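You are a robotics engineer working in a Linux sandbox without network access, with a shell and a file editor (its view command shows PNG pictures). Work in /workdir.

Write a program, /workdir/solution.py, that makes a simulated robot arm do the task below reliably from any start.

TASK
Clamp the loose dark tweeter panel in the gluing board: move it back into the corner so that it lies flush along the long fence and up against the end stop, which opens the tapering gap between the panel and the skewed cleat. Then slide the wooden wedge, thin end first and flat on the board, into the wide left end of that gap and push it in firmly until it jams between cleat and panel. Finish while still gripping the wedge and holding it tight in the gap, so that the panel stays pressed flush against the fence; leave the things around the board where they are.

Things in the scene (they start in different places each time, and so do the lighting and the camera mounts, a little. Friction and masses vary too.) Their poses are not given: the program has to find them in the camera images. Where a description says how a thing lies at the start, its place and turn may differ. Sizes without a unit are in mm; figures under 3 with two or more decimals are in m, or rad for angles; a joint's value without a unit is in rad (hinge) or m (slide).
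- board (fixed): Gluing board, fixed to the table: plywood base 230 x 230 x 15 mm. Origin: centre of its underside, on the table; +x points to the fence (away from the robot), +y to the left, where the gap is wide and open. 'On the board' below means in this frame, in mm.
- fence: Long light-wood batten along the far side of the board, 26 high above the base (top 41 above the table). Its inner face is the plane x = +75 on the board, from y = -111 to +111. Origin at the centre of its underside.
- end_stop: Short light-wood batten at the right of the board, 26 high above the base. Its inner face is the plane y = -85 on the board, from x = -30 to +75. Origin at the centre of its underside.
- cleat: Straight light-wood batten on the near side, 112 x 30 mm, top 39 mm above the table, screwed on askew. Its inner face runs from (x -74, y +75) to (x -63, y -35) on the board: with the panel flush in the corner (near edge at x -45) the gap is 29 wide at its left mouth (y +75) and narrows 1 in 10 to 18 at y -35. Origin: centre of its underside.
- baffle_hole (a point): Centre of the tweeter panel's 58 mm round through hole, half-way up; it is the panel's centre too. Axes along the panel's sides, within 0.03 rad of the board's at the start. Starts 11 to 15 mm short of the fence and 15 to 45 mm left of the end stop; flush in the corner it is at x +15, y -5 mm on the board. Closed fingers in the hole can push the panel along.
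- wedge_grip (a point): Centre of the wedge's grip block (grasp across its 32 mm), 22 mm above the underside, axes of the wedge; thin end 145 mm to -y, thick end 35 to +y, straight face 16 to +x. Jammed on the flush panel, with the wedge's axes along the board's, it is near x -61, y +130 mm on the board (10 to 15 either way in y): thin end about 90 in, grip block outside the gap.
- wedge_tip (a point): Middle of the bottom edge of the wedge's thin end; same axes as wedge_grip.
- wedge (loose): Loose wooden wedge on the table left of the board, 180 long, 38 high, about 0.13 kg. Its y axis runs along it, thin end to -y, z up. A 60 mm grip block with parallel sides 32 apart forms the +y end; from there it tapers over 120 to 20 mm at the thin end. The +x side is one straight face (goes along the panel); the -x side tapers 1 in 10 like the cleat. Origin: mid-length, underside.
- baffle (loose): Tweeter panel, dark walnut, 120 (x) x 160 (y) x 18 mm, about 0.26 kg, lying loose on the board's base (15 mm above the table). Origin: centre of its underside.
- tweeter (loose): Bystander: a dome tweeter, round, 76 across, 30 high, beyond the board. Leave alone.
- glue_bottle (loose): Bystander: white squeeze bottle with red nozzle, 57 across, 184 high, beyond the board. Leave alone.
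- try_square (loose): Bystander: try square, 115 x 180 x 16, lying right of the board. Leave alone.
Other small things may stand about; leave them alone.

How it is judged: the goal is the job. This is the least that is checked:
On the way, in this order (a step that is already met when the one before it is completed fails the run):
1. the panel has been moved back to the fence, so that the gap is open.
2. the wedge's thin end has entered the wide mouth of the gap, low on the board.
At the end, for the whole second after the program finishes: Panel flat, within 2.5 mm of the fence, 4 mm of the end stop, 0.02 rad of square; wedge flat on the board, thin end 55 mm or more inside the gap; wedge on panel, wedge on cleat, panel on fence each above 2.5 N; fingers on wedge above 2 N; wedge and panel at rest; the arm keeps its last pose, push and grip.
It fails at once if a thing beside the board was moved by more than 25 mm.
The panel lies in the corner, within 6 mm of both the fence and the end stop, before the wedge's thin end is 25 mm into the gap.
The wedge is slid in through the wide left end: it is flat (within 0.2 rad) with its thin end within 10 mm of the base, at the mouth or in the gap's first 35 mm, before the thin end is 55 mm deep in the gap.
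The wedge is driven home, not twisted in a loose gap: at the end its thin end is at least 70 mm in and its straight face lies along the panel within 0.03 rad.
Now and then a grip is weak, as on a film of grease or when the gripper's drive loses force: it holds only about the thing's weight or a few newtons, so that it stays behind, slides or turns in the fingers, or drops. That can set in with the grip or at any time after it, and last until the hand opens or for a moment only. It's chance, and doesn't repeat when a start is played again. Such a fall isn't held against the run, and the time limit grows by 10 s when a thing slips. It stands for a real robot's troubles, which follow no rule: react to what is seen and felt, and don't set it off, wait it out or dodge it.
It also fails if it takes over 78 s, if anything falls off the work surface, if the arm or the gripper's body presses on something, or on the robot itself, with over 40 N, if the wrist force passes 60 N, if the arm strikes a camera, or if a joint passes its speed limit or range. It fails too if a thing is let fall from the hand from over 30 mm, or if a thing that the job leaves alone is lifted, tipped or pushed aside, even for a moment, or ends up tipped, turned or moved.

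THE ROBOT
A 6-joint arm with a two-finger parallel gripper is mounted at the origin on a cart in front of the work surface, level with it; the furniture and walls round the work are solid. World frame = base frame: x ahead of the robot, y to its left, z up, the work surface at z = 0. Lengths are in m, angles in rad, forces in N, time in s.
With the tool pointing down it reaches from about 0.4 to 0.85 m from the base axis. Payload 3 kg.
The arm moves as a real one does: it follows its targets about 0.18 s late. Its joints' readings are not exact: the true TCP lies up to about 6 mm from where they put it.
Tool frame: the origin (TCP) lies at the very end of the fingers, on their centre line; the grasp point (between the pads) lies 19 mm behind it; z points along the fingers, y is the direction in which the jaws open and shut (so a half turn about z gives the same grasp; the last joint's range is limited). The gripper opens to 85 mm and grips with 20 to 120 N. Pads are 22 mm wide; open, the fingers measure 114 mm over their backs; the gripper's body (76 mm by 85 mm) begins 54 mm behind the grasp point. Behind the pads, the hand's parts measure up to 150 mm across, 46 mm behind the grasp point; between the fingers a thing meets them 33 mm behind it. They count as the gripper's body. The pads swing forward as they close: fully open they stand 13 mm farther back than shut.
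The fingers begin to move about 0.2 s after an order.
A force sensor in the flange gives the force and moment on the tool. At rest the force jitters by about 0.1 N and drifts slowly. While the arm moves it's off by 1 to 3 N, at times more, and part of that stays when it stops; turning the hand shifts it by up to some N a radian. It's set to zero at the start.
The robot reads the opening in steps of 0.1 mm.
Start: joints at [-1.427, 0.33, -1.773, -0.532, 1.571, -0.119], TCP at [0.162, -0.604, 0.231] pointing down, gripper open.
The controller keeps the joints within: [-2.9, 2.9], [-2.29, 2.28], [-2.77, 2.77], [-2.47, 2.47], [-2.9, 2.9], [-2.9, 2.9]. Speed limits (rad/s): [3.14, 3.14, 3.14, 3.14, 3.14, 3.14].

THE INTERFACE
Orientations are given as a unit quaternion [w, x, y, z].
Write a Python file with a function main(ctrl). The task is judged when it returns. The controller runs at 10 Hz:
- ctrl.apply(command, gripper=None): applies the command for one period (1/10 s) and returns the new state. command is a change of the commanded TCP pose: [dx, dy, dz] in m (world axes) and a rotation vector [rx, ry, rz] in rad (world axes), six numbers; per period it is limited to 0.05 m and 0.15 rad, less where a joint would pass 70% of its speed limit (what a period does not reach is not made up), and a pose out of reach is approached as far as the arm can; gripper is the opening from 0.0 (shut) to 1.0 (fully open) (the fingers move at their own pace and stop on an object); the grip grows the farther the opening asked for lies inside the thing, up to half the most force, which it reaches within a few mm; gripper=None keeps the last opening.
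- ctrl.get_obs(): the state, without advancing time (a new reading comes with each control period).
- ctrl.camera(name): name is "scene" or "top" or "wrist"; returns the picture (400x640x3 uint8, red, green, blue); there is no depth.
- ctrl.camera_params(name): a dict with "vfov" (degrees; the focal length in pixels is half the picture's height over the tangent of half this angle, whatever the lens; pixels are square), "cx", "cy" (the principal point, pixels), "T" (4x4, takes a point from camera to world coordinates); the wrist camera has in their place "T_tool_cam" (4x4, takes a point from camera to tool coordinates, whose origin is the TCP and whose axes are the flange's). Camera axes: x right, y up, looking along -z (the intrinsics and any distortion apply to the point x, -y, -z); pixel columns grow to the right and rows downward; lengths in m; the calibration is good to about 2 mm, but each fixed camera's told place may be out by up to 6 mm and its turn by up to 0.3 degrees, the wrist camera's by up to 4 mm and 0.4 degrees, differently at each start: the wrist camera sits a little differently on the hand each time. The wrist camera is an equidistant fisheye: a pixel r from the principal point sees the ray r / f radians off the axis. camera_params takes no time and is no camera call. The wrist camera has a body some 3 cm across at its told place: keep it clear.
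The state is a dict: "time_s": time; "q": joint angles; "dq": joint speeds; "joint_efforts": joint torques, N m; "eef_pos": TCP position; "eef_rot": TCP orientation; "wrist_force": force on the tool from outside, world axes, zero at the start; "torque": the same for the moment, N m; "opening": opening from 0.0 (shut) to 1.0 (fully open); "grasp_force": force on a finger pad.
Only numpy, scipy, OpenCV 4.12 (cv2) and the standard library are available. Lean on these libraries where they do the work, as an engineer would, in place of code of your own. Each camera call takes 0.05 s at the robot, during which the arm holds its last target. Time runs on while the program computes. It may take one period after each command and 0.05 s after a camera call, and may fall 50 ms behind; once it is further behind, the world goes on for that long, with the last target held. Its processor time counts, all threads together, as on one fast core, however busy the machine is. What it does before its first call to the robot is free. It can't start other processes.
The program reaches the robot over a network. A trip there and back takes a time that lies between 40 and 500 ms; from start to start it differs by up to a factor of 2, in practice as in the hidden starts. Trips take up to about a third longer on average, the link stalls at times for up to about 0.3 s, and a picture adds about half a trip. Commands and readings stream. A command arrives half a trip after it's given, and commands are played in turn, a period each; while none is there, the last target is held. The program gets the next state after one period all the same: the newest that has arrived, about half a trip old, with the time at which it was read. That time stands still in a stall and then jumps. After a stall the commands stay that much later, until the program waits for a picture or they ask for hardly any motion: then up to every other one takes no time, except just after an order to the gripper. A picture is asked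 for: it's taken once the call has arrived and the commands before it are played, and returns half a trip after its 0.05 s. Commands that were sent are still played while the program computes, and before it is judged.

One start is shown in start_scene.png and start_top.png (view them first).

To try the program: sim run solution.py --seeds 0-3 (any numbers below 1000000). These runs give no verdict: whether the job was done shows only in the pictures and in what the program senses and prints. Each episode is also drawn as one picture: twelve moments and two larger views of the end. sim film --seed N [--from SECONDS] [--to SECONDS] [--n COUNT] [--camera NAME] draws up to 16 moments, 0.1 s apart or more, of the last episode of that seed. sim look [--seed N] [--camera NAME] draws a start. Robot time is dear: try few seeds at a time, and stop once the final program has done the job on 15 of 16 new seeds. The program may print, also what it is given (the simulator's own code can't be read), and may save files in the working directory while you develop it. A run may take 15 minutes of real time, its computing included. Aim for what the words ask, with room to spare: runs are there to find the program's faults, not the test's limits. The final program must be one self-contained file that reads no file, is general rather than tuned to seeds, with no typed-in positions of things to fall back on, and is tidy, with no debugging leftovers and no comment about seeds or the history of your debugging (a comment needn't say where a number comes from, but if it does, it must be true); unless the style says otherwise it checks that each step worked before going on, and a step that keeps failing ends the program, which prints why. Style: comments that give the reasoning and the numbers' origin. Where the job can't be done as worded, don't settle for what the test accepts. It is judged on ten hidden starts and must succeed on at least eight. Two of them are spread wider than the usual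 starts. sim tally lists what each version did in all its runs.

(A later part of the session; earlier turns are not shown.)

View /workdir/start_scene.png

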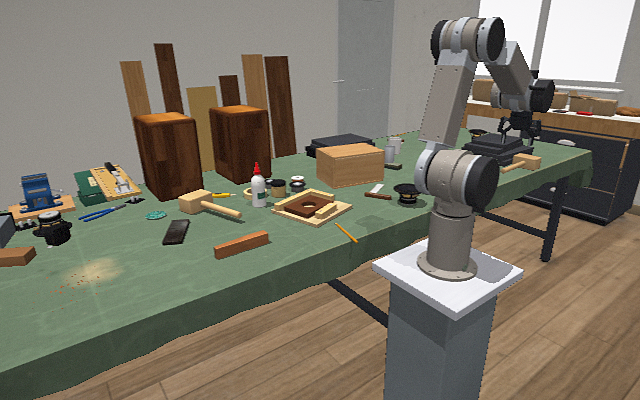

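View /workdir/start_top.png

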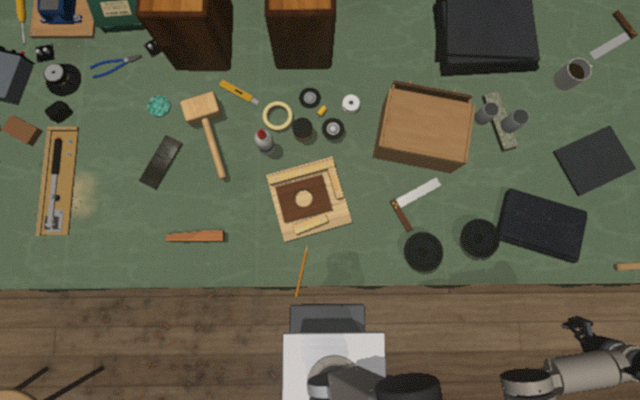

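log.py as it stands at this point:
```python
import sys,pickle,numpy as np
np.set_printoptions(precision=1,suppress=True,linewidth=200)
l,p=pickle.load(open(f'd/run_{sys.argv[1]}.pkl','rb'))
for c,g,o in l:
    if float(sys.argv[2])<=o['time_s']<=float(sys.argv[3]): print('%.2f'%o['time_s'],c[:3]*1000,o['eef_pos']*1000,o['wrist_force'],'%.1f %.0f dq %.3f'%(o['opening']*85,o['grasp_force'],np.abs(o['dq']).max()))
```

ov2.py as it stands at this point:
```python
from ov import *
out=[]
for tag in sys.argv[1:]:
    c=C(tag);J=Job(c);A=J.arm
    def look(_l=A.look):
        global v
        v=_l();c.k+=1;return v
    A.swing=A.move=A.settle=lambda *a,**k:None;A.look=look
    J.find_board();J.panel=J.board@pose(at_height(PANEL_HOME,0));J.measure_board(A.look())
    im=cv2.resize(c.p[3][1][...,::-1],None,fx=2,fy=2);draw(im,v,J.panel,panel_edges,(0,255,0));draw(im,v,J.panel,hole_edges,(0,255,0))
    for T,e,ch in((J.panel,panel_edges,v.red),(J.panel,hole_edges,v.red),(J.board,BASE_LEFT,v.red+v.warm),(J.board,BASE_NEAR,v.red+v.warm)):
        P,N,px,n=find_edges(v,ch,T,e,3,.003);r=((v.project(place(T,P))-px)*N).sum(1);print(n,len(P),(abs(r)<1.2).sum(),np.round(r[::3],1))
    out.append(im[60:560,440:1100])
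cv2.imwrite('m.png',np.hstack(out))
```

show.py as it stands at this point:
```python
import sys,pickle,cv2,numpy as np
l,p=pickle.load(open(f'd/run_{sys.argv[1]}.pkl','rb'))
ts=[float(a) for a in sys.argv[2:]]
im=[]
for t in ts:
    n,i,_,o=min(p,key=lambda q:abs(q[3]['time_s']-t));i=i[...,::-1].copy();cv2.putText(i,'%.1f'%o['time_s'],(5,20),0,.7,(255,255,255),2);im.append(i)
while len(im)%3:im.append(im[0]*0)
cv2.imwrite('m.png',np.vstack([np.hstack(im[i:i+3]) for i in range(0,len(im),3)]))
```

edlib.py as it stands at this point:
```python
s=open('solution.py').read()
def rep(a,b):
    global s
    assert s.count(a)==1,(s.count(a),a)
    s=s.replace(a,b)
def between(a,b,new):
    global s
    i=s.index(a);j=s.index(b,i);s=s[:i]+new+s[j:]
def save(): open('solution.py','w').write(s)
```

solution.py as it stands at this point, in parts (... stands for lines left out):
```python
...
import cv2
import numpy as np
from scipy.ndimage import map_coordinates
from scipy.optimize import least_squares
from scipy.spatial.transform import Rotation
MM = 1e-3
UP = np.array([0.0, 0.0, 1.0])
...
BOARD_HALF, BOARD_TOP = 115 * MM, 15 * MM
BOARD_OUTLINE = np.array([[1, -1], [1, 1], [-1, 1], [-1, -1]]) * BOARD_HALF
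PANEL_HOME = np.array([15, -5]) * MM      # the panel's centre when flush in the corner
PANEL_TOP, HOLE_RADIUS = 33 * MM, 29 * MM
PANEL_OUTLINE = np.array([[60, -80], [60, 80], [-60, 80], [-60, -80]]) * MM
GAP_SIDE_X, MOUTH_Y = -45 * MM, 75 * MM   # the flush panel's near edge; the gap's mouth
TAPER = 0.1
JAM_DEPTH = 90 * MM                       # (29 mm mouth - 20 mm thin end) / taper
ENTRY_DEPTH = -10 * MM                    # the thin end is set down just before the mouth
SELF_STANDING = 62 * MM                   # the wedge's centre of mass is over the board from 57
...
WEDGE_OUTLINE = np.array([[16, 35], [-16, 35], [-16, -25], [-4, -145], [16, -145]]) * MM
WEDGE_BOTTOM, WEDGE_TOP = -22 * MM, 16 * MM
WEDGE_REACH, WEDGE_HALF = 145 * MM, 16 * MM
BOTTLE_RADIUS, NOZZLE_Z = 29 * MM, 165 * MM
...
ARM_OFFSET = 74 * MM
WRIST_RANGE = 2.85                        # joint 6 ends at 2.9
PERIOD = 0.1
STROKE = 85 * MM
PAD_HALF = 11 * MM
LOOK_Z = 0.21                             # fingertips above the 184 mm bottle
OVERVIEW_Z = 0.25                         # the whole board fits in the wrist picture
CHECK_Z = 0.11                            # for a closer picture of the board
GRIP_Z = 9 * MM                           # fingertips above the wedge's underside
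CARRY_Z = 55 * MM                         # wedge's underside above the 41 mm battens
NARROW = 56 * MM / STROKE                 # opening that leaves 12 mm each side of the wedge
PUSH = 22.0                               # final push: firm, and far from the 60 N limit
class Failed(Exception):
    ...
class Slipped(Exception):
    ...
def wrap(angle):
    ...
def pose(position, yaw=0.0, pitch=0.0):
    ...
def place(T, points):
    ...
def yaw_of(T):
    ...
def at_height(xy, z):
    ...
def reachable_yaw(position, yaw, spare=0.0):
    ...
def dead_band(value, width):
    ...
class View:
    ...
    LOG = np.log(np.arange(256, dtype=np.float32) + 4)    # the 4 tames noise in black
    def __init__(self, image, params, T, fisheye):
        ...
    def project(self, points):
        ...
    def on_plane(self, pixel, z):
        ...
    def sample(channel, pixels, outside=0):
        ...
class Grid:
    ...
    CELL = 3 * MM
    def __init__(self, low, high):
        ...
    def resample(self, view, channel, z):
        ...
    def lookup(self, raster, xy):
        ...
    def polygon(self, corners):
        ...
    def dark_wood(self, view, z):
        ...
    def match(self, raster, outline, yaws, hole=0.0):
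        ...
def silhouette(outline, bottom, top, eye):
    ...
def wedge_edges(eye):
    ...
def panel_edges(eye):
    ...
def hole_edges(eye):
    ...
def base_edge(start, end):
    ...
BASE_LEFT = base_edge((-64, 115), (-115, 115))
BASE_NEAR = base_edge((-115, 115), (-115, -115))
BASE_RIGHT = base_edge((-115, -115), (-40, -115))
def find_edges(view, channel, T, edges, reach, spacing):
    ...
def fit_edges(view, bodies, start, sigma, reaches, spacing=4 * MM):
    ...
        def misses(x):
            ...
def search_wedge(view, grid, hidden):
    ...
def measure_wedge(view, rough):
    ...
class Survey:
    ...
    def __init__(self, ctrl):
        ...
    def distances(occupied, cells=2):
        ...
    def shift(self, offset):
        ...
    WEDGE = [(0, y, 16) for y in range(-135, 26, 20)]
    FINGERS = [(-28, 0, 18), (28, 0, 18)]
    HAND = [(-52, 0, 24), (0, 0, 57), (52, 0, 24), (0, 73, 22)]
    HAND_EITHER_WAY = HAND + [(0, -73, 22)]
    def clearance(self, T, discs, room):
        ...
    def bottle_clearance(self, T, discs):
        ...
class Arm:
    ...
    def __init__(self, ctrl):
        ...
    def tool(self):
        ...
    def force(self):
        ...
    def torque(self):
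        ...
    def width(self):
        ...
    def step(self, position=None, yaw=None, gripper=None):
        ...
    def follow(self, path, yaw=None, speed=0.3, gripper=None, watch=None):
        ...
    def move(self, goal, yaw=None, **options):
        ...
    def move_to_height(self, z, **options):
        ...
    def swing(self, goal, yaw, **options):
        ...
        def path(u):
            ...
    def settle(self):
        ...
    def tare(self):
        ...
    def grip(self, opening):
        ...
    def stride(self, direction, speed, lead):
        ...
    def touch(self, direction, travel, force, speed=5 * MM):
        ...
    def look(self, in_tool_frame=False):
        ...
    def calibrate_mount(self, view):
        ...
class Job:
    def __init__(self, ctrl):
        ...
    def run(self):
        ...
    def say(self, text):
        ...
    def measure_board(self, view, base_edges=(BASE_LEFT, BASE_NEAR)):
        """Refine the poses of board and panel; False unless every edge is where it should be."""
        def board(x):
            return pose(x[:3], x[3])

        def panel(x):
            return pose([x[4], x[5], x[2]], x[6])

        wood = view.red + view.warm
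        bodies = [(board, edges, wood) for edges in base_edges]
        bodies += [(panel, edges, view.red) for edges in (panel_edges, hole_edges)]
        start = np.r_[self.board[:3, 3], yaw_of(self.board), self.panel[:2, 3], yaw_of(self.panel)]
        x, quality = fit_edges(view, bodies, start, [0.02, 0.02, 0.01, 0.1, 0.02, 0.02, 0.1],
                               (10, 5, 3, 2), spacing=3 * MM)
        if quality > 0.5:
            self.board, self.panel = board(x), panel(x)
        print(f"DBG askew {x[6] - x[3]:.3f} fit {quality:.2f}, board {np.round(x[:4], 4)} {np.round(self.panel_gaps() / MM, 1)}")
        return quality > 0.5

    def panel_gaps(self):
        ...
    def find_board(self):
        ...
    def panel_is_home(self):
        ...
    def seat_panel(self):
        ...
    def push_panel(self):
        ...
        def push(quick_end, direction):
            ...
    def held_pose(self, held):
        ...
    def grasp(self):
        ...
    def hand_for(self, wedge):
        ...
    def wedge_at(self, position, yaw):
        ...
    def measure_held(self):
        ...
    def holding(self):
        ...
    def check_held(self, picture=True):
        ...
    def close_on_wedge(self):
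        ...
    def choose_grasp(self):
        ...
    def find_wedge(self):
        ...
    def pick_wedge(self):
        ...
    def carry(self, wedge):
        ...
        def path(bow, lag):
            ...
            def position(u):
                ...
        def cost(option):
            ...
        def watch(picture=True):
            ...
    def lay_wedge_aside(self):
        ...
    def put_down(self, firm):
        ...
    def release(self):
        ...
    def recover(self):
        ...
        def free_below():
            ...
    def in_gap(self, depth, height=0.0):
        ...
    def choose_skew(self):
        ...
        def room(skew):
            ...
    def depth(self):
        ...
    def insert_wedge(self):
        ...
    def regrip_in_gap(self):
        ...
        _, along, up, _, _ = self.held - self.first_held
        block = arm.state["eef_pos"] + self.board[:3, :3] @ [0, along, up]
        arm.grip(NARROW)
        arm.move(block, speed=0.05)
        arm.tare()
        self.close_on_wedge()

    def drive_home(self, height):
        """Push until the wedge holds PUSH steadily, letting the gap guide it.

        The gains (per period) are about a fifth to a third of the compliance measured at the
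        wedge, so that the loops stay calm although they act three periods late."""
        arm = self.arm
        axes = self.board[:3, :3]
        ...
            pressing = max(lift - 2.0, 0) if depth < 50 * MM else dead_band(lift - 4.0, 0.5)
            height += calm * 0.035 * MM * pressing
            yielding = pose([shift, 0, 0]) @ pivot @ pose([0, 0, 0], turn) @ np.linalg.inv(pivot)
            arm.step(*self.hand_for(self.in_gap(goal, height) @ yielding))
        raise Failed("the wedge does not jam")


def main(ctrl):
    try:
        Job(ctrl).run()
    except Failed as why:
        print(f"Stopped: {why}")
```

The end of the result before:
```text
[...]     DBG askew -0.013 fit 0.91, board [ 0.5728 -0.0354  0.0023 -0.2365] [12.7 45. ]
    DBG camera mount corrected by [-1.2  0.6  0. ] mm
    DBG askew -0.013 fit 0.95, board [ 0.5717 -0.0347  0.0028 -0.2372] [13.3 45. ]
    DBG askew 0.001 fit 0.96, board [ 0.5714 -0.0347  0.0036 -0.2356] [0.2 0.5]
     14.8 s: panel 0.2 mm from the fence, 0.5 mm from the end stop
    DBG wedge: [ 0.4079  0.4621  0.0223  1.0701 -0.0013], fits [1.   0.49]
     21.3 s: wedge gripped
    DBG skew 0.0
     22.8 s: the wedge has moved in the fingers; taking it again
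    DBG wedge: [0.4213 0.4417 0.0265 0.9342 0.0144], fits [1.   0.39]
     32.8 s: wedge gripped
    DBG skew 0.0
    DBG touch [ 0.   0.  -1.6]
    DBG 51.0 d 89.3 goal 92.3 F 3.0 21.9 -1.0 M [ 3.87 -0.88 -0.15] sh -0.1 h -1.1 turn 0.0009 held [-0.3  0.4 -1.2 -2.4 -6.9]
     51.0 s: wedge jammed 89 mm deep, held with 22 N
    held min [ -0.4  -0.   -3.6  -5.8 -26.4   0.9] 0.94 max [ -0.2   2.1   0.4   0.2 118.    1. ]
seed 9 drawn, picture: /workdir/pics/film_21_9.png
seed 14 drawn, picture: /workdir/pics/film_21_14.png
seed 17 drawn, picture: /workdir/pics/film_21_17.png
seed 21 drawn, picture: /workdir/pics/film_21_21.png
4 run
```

```bash
cd /workdir; python3 log.py 42125 35 39.7; python3 log.py 39981 23.3 25;python3 log.py 39981 33.8 35; python3 ov2.py 39981 42379; cp m.png m2.png; python3 show.py 39981 23.7 24.2 34.1 34.5 44.7 45.2
```

View /workdir/m2.png

View /workdir/m.png

```text
35.02 [ 0.4 -1.4 -0.1] [522.6 248.2  27.3] [ 0.1  1.8 -1. ] 31.0 59 dq 0.020
35.13 [ 0.4 -1.3 -0.1] [523.  246.9  27.2] [-0.2  1.2 -1.3] 31.0 59 dq 0.023
35.24 [ 0.4 -1.3 -0.2] [523.4 245.6  27.1] [ 0.3  1.5 -1.2] 31.0 59 dq 0.024
35.47 [ 0.3 -1.1 -0.2] [524.1 243.2  27.1] [ 0.3  1.1 -0.7] 31.0 59 dq 0.012
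35.58 [ 0.3 -1.  -0.1] [524.4 242.5  27.1] [ 0.4  1.3 -0.5] 31.0 59 dq 0.015
35.61 [ 0.3 -1.  -0.1] [524.4 242.3  27.1] [ 0.1  1.2 -0.8] 31.0 59 dq 0.016
35.77 [ 0.3 -1.  -0.1] [524.9 240.8  27.1] [ 0.3  1.3 -0.5] 31.0 59 dq 0.019
36.01 [ 0.3 -1.  -0.1] [525.6 239.   27.1] [ 0.1  1.4 -0.9] 31.0 59 dq 0.009
36.10 [ 0.3 -1.  -0.1] [525.7 238.5  27.1] [-0.   1.3 -1. ] 31.0 59 dq 0.013
36.21 [ 0.3 -1.  -0.1] [526.  237.6  27.1] [ 0.6  1.3 -1. ] 31.0 59 dq 0.015
36.30 [ 0.3 -1.  -0.1] [526.3 236.8  27.1] [ 0.5  2.2 -0.8] 31.0 59 dq 0.017
36.54 [ 0.3 -1.  -0.1] [527.  234.9  27.1] [ 0.2  1.4 -1.1] 31.0 59 dq 0.008
36.63 [ 0.3 -1.  -0.1] [527.  234.3  26.7] [ 0.3  1.3 -1.1] 31.0 59 dq 0.016
36.74 [ 0.3 -1.  -0.1] [527.4 233.6  26.4] [-0.1  2.6  4. ] 31.0 60 dq 0.016
36.84 [ 0.3 -1.   0. ] [527.9 232.8  26.4] [-3.3  4.   8.2] 31.0 61 dq 0.016
37.05 [ 0.2 -0.9  0.3] [528.2 231.4  26.4] [-4.   5.3 13.4] 31.0 61 dq 0.008
37.16 [ 0.2 -0.8  0.3] [528.3 230.9  26.3] [-4.8  5.7 16.3] 31.0 62 dq 0.010
37.26 [ 0.2 -0.8  0.4] [528.5 230.4  26.3] [-6.5  6.9 20.5] 31.0 62 dq 0.012
37.36 [ 0.1 -0.7  0.6] [528.6 229.9  26.3] [-8.4  8.6 25.8] 31.0 63 dq 0.013
37.57 [ 0.1 -0.5  0.3] [528.7 229.1  26.2] [-11.4  11.9  36.5] 31.0 64 dq 0.006
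37.67 [ 0.1 -0.4  0.3] [528.7 229.1  26.2] [-12.   12.9  39.9] 31.0 65 dq 0.010
37.77 [ 0.  -0.4  0.3] [528.7 229.   26.1] [-13.1  14.9  43.4] 31.0 65 dq 0.020
37.87 [-0.  -0.3  0.3] [528.8 228.5  26.2] [-7.9 10.7 34.9] 31.0 64 dq 0.019
38.09 [ 0.1 -0.7  0.8] [528.9 227.2  26.3] [-1.1 10.4 22. ] 31.0 63 dq 0.005
38.19 [ 0.1 -0.6  0.2] [528.9 227.   26.4] [ 6.1 14.8  9.7] 31.0 61 dq 0.006
38.30 [ 0.2 -0.4  0. ] [528.9 226.8  26.5] [11.2 20.2  0.2] 31.0 60 dq 0.008
38.40 [ 0.2 -0.2 -0. ] [528.9 226.7  26.7] [11.4 20.8 -1.5] 31.0 60 dq 0.011
38.62 [ 0.2 -0.1 -0. ] [529.  226.7  26.7] [ 9.2 23.2 -1.4] 31.0 60 dq 0.002
38.73 [ 0.2 -0.1 -0. ] [529.  226.7  26.7] [ 8.2 23.4 -1. ] 31.0 60 dq 0.004
38.83 [ 0.2 -0.1 -0. ] [529.  226.7  26.7] [ 7.3 23.5 -0.7] 31.0 60 dq 0.002
38.92 [ 0.2 -0.  -0. ] [529.  226.7  26.7] [ 6.7 24.  -0.5] 31.0 60 dq 0.002
39.13 [ 0.1 -0.  -0. ] [529.  226.7  26.7] [ 5.8 24.1  0.1] 31.0 60 dq 0.001
39.24 [ 0.1  0.  -0. ] [529.  226.7  26.7] [ 5.6 24.3  0.1] 31.0 60 dq 0.001
39.34 [ 0.1  0.  -0. ] [529.  226.7  26.7] [ 5.5 24.5  0.3] 31.0 60 dq 0.001
39.43 [ 0.1  0.  -0. ] [529.  226.7  26.7] [ 5.4 24.4  0.3] 31.0 60 dq 0.002
23.35 [0. 0. 0.] [364.9 288.9  10.1] [-4.7 -0.9  0.1] 39.1 0 dq 0.002
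23.43 [0. 0. 0.] [365.1 289.1  10.4] [-3.7 -0.6 -0.2] 31.0 59 dq 0.009
23.54 [0. 0. 0.] [365.1 289.1  10.3] [-4.4 -0.5 -1. ] 31.0 59 dq 0.001
23.79 [0.  0.  4.7] [365.1 289.1  10.3] [-4.2 -0.4  0.4] 31.1 50 dq 0.002
23.90 [0.  0.  9.3] [365.1 289.1  10.4] [-4.7 -0.7 -2.6] 31.2 44 dq 0.032
24.00 [0.  0.  9.3] [365.5 289.3  14. ] [-4.  -1.  -2.8] 31.2 43 dq 0.271
24.26 [0. 0. 0.] [367.1 290.5  31. ] [-4.1 -0.6 -2.3] 30.9 65 dq 0.132
24.35 [0. 0. 0.] [366.2 290.1  32.5] [-3.7 -0.9 -2.4] 30.9 65 dq 0.061
24.45 [0. 0. 0.] [365.6 289.7  33.2] [-3.8 -0.5 -2.3] 30.9 65 dq 0.025
24.56 [0. 0. 0.] [365.2 289.5  33.4] [-3.8 -0.6 -2.3] 30.9 65 dq 0.010
24.65 [0. 0. 0.] [365.1 289.4  33.5] [-4.1 -0.7 -2.2] 30.9 65 dq 0.006
24.75 [0. 0. 0.] [364.9 289.3  33.5] [-3.8 -0.4 -1.9] 30.9 65 dq 0.003
24.82 [0. 0. 0.] [364.9 289.3  33.5] [-3.9 -0.4 -2.4] 30.9 65 dq 0.003
24.95 [0. 0. 0.] [364.8 289.3  33.5] [-3.9 -0.4 -2. ] 30.9 65 dq 0.001
33.85 [0. 0. 0.] [364.4 290.2  10.4] [-4.1 -0.9 -1.1] 31.0 59 dq 0.006
33.95 [0. 0. 0.] [364.3 290.2  10.4] [-4.2 -1.2 -1.2] 31.0 59 dq 0.001
34.20 [0.  0.  4.7] [364.3 290.2  10.4] [-4.4 -0.8 -1.1] 31.0 59 dq 0.002
34.30 [0.  0.  9.3] [364.4 290.2  10.6] [-4.9 -1.6 -2.9] 31.0 59 dq 0.045
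34.40 [0.  0.  9.3] [365.  290.5  14.5] [-4.4 -1.  -1.5] 31.6 20 dq 0.268
34.63 [0. 0. 0.] [366.8 291.5  30.5] [-4.4 -0.5 -1.6] 30.9 65 dq 0.161
34.74 [0. 0. 0.] [365.7 290.9  32.6] [-3.8 -0.9 -2.2] 30.9 65 dq 0.064
34.84 [0. 0. 0.] [365.  290.6  33.2] [-4.2 -0.7 -2.5] 30.9 65 dq 0.027
34.93 [0. 0. 0.] [364.7 290.4  33.5] [-3.6 -0.9 -2.4] 30.9 65 dq 0.014
DBG askew 0.015 fit 0.59, board [0.5721 0.0564 0.0029 0.18  ] [12.2 42.5]
DBG camera mount corrected by [-3.2  1.4 -0. ] mm
DBG askew 0.016 fit 0.55, board [0.5698 0.0577 0.003  0.178 ] [13.  42.5]
DBG askew -0.001 fit 0.59, board [0.5688 0.0577 0.0015 0.1781] [-0.8 -0.3]
133 133 129 [-0.4 -0.5 -0.2  0.   0.9 -0.5 -0.   0.   1.5  0.1 -0.2  0.4 -0.4 -0.4
  0.1 -0.1  0.5 -0.2 -0.1 -0.1  0.   0.2  0.1  0.1 -0.  -0.  -0.1  0.1
 -0.3  0.   0.1 -0.4  0.1  0.2  0.1  0.4  0.4  0.  -0.1 -0.2  0.  -0.
  0.1  0.  -0.1]
56 48 32 [-3.2 -2.4  0.1  0.6  0.5  0.5  0.5  1.6  0.9  0.4 -0.1 -0.1 -0.  -2.
 -1.4  2.1]
17 17 17 [-0.1  0.  -0.  -0.   0.  -0.1]
65 65 65 [ 0.4  0.1 -0.  -0.2  0.2 -0.3 -0.4 -0.4 -0.   0.   0.1  0.1  0.1  0.1
  0.4  0.3  0.1 -0.  -0.2 -0.2 -0.  -0.4]
DBG askew -0.015 fit 0.71, board [ 0.5589 -0.028  -0.0006 -0.1223] [14.5 26.8]
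DBG camera mount corrected by [-2.3 -2.1  0. ] mm
DBG askew -0.017 fit 0.75, board [ 5.569e-01 -2.970e-02 -1.000e-04 -1.222e-01] [15.4 26.8]
DBG askew 0.002 fit 0.75, board [ 0.5566 -0.03    0.     -0.1216] [-0.3  0.6]
132 132 128 [-0.1 -0.  -0.1 -0.4  0.  -0.   0.  -0.1 -0.4 -0.1 -0.1  0.  -0.1 -0.1
  0.1 -0.   0.1  0.2  0.3 -0.1 -0.1  0.1 -0.5 -2.   0.1 -0.5  0.9  0.4
  0.6  0.  -0.  -0.   0.1  0.5 -0.1  0.1 -0.1  0.1  0.3  0.2  0.2 -0.1
  0.1 -0.4]
56 56 42 [ 0.4 -0.6  0.  -0.4 -0.9 -2.5 -3.   1.6 -2.1  1.   0.6  0.6  0.4  0.4
  0.4 -1.   0.  -0.4 -0.4]
17 17 17 [-0.2  0.3 -0.  -0.1 -0.1  0. ]
64 64 64 [ 0.1 -0.3 -0.4 -0.5  0.2  0.1  0.1 -0.   0.4  0.4 -0.  -0.2 -0.3 -0.4
 -0.2 -0.4  0.4  0.1  0.   0.   0.1  0.1]
```

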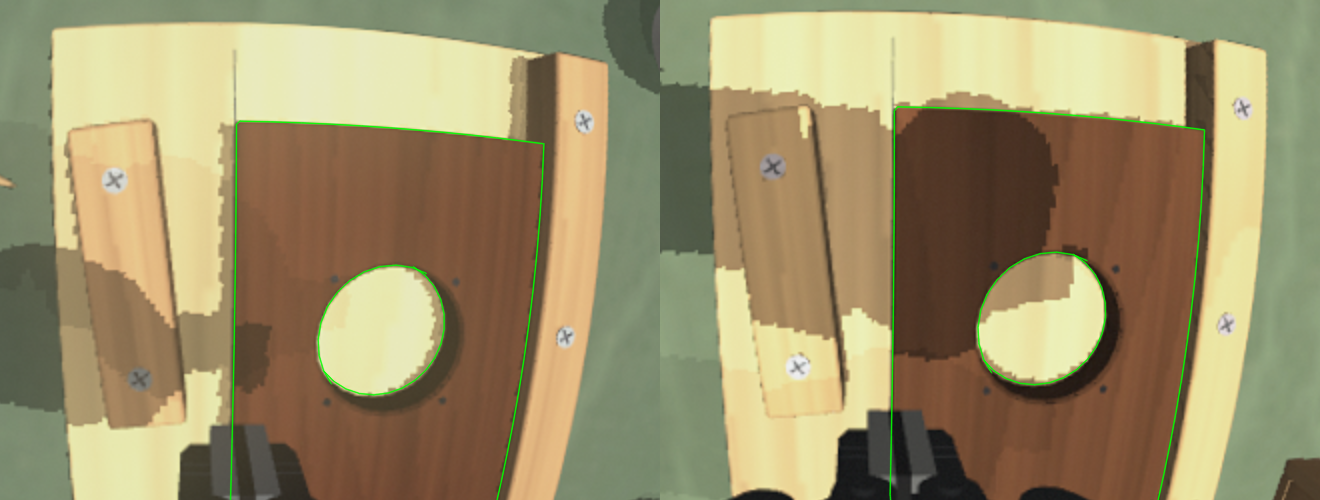

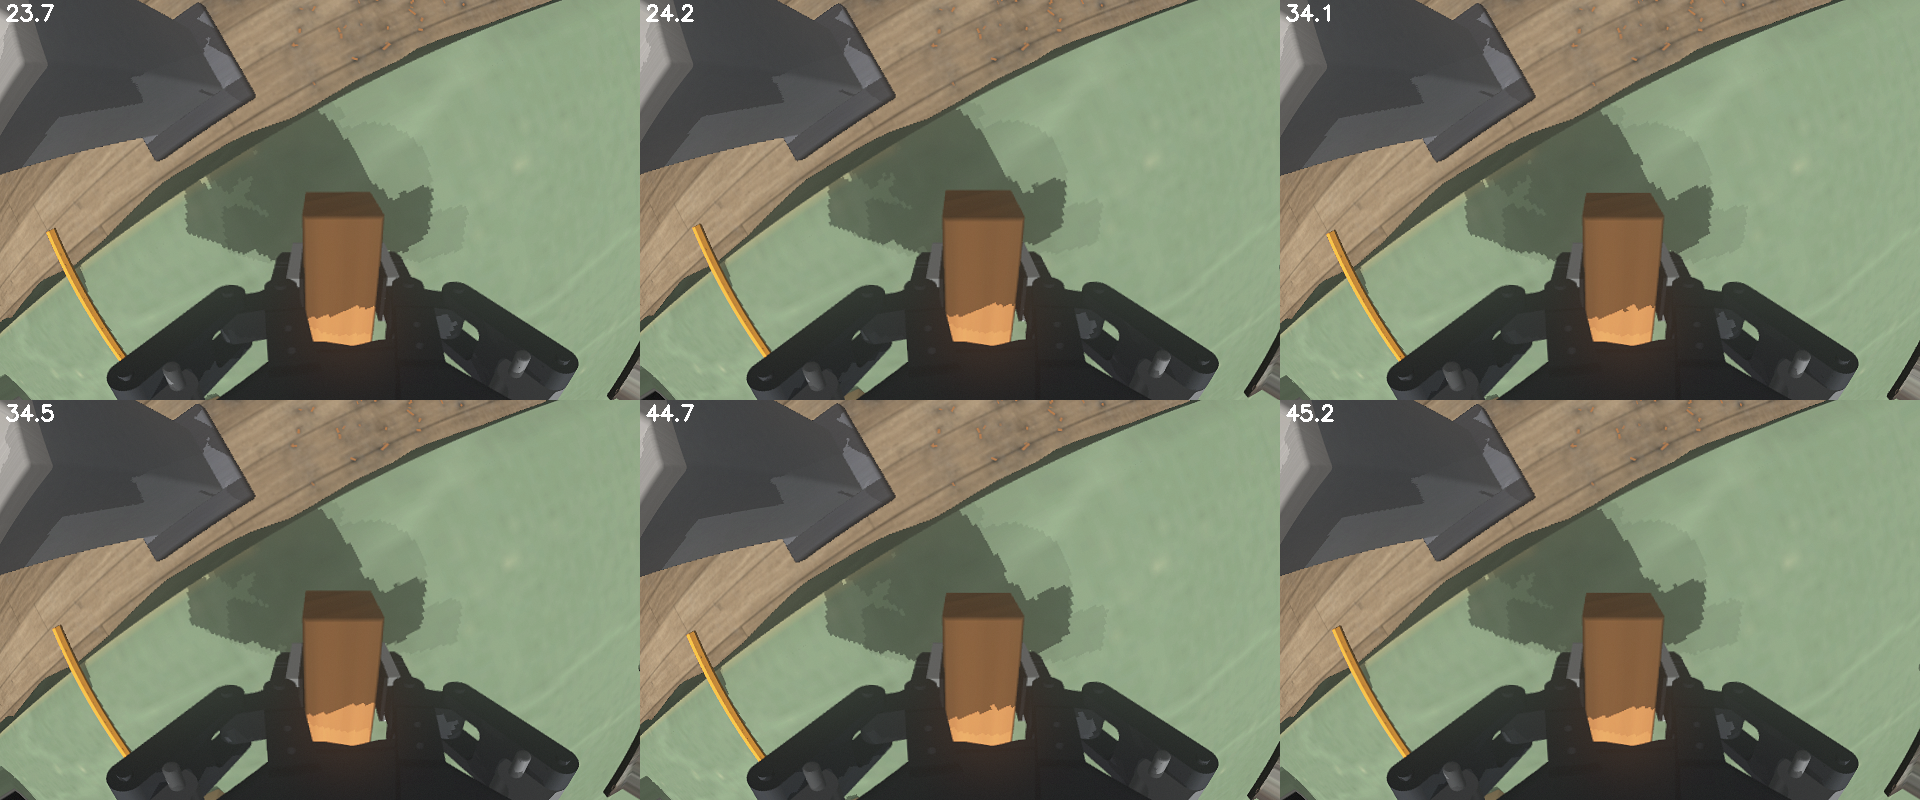

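```bash
cd /workdir; cat > ed7.py <<'E'
from edlib import *
rep('''        if quality > 0.5:
            self.board''','''        # A missed edge scores near 0; shadows in the hole can halve the score of a good fit.
        if quality > 0.35:
            self.board''')
rep("        return quality > 0.5\n","        return quality > 0.35\n")
between("    def drive_home","def main(ctrl)",'''    def keep_grip(self, picture):
        """Check the grip during the push. Returns whether the wedge had to be gripped anew."""
        try:
            self.check_held(picture)
            if self.depth() > SELF_STANDING and self.arm.state["grasp_force"] < 15:
                raise Slipped("the grip has lost its force")
            return False
        except Slipped as why:
            if self.depth() < SELF_STANDING or not self.holding():
                raise
            self.say(f"{why}; gripping it anew in the gap")
            self.regrip_in_gap()
            return True

    def drive_home(self, height):
        """Push until the wedge holds PUSH steadily, letting the gap and the board guide it.

        The command is the centre line of the gap at the depth `goal`, plus a sideways `shift`,
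        a `turn` and a `height` that give way to the forces. They act some three periods late,
        so each period takes back only a small part of what the stiffness would ask for."""
        arm = self.arm
        axes = self.board[:3, :3]
        goal, shift, turn = ENTRY_DEPTH, 0.0, 0.0
        pivot = pose([0, -0.1, 0])        # the middle of the length that ends up in the gap
        side_steps = [3 * MM, -3 * MM, 6 * MM, -6 * MM]
        firm = steady = 0                 # periods with the full push; with nothing else, too
        for k in range(300):
            done = steady >= 8 or firm >= 40
            if self.keep_grip(picture=k % 4 == 0 or done):
                grip = place(np.linalg.inv(self.board), self.wedge_at(arm.position, arm.yaw)[:3, 3])
                goal = MOUTH_Y + WEDGE_REACH - grip[1]
                height = grip[2] - BOARD_TOP + WEDGE_BOTTOM + 0.7 * MM    # closing pressed it down
                firm = steady = 0
                continue
            depth = self.depth()
            across, push, lift = axes.T @ arm.force()
            twist = arm.torque()[2] + across * pivot[1, 3]
            self.dbg2.append([across, push, lift, twist])
            if done: print(f"DBG {arm.state['time_s']:.1f} d {depth / MM:.1f} goal {goal / MM:.1f} F {across:.1f} {push:.1f} {lift:.1f} twist {twist:.2f} sh {shift / MM:.1f} h {height / MM:.1f} turn {turn:.4f} held {np.round(self.held * 1000, 1)} firm {firm} max {np.round(np.abs(self.dbg2).max(0), 1)}")
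            if done and push > PUSH - 5:
                if depth < 70 * MM:
                    raise Slipped(f"the wedge sticks at a depth of {depth / MM:.0f} mm")
                self.say(f"wedge jammed {depth / MM:.0f} mm deep, held with {push:.0f} N")
                return
            if depth > JAM_DEPTH + 25 * MM:
                break
            firm = firm + 1 if abs(push - PUSH) < 4 else 0
            steady = steady + 1 if firm and abs(across) < 6 and abs(lift) < 10 else 0

            if depth < 10 * MM and push > 8 and push > abs(lift):
                if not side_steps:
                    raise Failed("the thin end does not find the mouth of the gap")
                self.say("the thin end has caught at the mouth; trying beside")
                goal = ENTRY_DEPTH
                for shift in (shift, side_steps.pop(0)):      # straight back, then aside
                    arm.move(*self.hand_for(self.in_gap(goal, height) @ pose([shift, 0, 0])))
                arm.settle()
                continue

            # Led by the force: about 12 mm/s at the mouth and near the jam, 24 mm/s between.
            advance = np.interp(depth / MM, [2, 6, 55, 72], [0.055, 0.11, 0.11, 0.05]) * MM
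            advance *= PUSH - push
            if advance > 0:
                # While a joint sticks, the others bend the path into the board, with up to
                # 40 N (measured). So the advance waits while the height gives way.
                advance *= np.interp(abs(lift), [7, 16], [1, 0])
                advance = min(advance, arm.stride(-axes[:, 1], 25 * MM, 4 * MM + 1.5 * advance))
            goal += advance
            # Once the wedge bites it is several times stiffer to move, so the gains drop.
            calm = 1.0 if push < 9 else 0.3
            shift += calm * 0.02 * MM * dead_band(across, 1.2)
            turn += calm * 0.003 * dead_band(twist, 0.08)
            height += np.clip(0.06 * MM * dead_band(lift, 5.0), -0.3 * MM, 0.8 * MM)
            if depth > 50 * MM and lift < 2:              # far enough in to be laid on the board
                height -= calm * 0.12 * MM
            yielding = pose([shift, 0, 0]) @ pivot @ pose([0, 0, 0], turn) @ np.linalg.inv(pivot)
            arm.step(*self.hand_for(self.in_gap(goal, height) @ yielding))
        raise Failed("the wedge does not jam")

    dbg2 = []


''')
save()
E
python3 ed7.py; cat solution.py rec.py > dev.py; sim run dev.py --seeds 14,6,13,10 | grep -v -e 'DBG askew' -e 'DBG camera' -e drawn
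```

```text
seed 14: ran (50.16 s, 0.64 s of it while the program computed)
  peaks (forces smoothed over 0.04 s; joint_speed as a share of its limit): {'wrist_N': 30.31, 'joint_speed': 0.24}
  printed:
    tag 42125
     15.8 s: panel 0.0 mm from the fence, 0.5 mm from the end stop
    DBG wedge: [ 0.4223  0.4796  0.0225  0.9489 -0.0042], fits [1.   0.43]
     21.9 s: wedge gripped
     22.4 s: the wedge has moved in the fingers; taking it again
    DBG wedge: [ 0.4218  0.48    0.0227  0.9461 -0.0026], fits [1.   0.37]
     31.7 s: wedge gripped
    DBG skew 0.0
    DBG touch [ 0.   0.  -1.7]
    DBG 48.8 d 89.7 goal 93.2 F 2.6 22.1 5.1 twist -0.22 sh 0.7 h -1.3 turn -0.0023 held [  0.4   0.4  -0.1  15.5 -26.3] firm 8 max [ 5.5 22.3  6.2  0.5]
     48.8 s: wedge jammed 90 mm deep, held with 22 N
    held min [  0.    0.3  -0.4   5.8 -26.6   1. ] 0.98 max [ 0.4  0.9  0.2 16.4 12.8  1. ]
seed 6: ran (39.28 s, 0.57 s of it while the program computed)
  peaks (forces smoothed over 0.04 s; joint_speed as a share of its limit): {'wrist_N': 22.49, 'joint_speed': 0.23}
  printed:
    tag 50159
     15.1 s: panel -0.1 mm from the fence, 0.3 mm from the end stop
    DBG wedge: [ 0.4818  0.4396  0.0244  0.0896 -0.0005], fits [1.   0.37]
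     21.1 s: wedge gripped
    DBG skew 0.0
    DBG touch [ 0.  0. -1.]
    DBG 37.9 d 89.8 goal 93.1 F 3.8 22.4 2.1 twist -0.43 sh 0.6 h -1.4 turn -0.0082 held [ -0.    0.8   0.1  11.3 -18.1] firm 8 max [ 8.2 22.4  6.7  0.9]
     37.9 s: wedge jammed 90 mm deep, held with 22 N
    held min [ -0.    0.6  -0.1   9.2 -24.4   1. ] 0.97 max [  0.    0.8   0.6  12.  -12.    1. ]
seed 13: ran (42.53 s, 0.48 s of it while the program computed)
  peaks (forces smoothed over 0.04 s; joint_speed as a share of its limit): {'wrist_N': 25.72, 'joint_speed': 0.22}
  printed:
    tag 66138
     14.7 s: panel 0.2 mm from the fence, 0.1 mm from the end stop
    DBG wedge: [ 0.4649  0.4905  0.0237  0.4849 -0.0037], fits [1.  0.4]
     20.9 s: wedge gripped
    DBG skew 0.0
    DBG touch [ 0.   0.  -0.6]
    DBG 41.2 d 89.9 goal 92.4 F 3.1 19.1 -4.9 twist 0.29 sh 1.0 h -1.7 turn -0.0108 held [-0.2 -1.   0.9 10.4 11.1] firm 32 max [ 9.6 23.6  6.7  1.1]
     41.2 s: wedge jammed 90 mm deep, held with 19 N
    held min [-0.2 -1.1  0.6  4.5 -1.3  0.9] 0.94 max [-0.2 -1.   1.2 10.4 12.3  1. ]
seed 10: ran (44.78 s, 0.54 s of it while the program computed)
  peaks (forces smoothed over 0.04 s; joint_speed as a share of its limit): {'wrist_N': 27.13, 'joint_speed': 0.57}
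  printed:
    tag 54991
     14.1 s: panel 0.4 mm from the fence, 0.3 mm from the end stop
    DBG wedge: [0.4688 0.2904 0.021  3.039  0.007 ], fits [1.   0.45]
     21.2 s: wedge gripped
    DBG skew 0.0
    DBG touch [ 0.   0.  -1.3]
    DBG 43.4 d 88.8 goal 90.6 F -1.4 23.0 5.2 twist -0.19 sh 0.1 h 0.8 turn -0.0098 held [  0.2   0.3  -0.1  17.6 -28.2] firm 8 max [ 7.6 23.1 25.4  0.8]
     43.4 s: wedge jammed 89 mm deep, held with 23 N
    held min [  0.1   0.1  -0.6  16.  -32.8   1. ] 1.0 max [  0.2   0.3  -0.1  19.2 -20.2   1. ]
4 run
```

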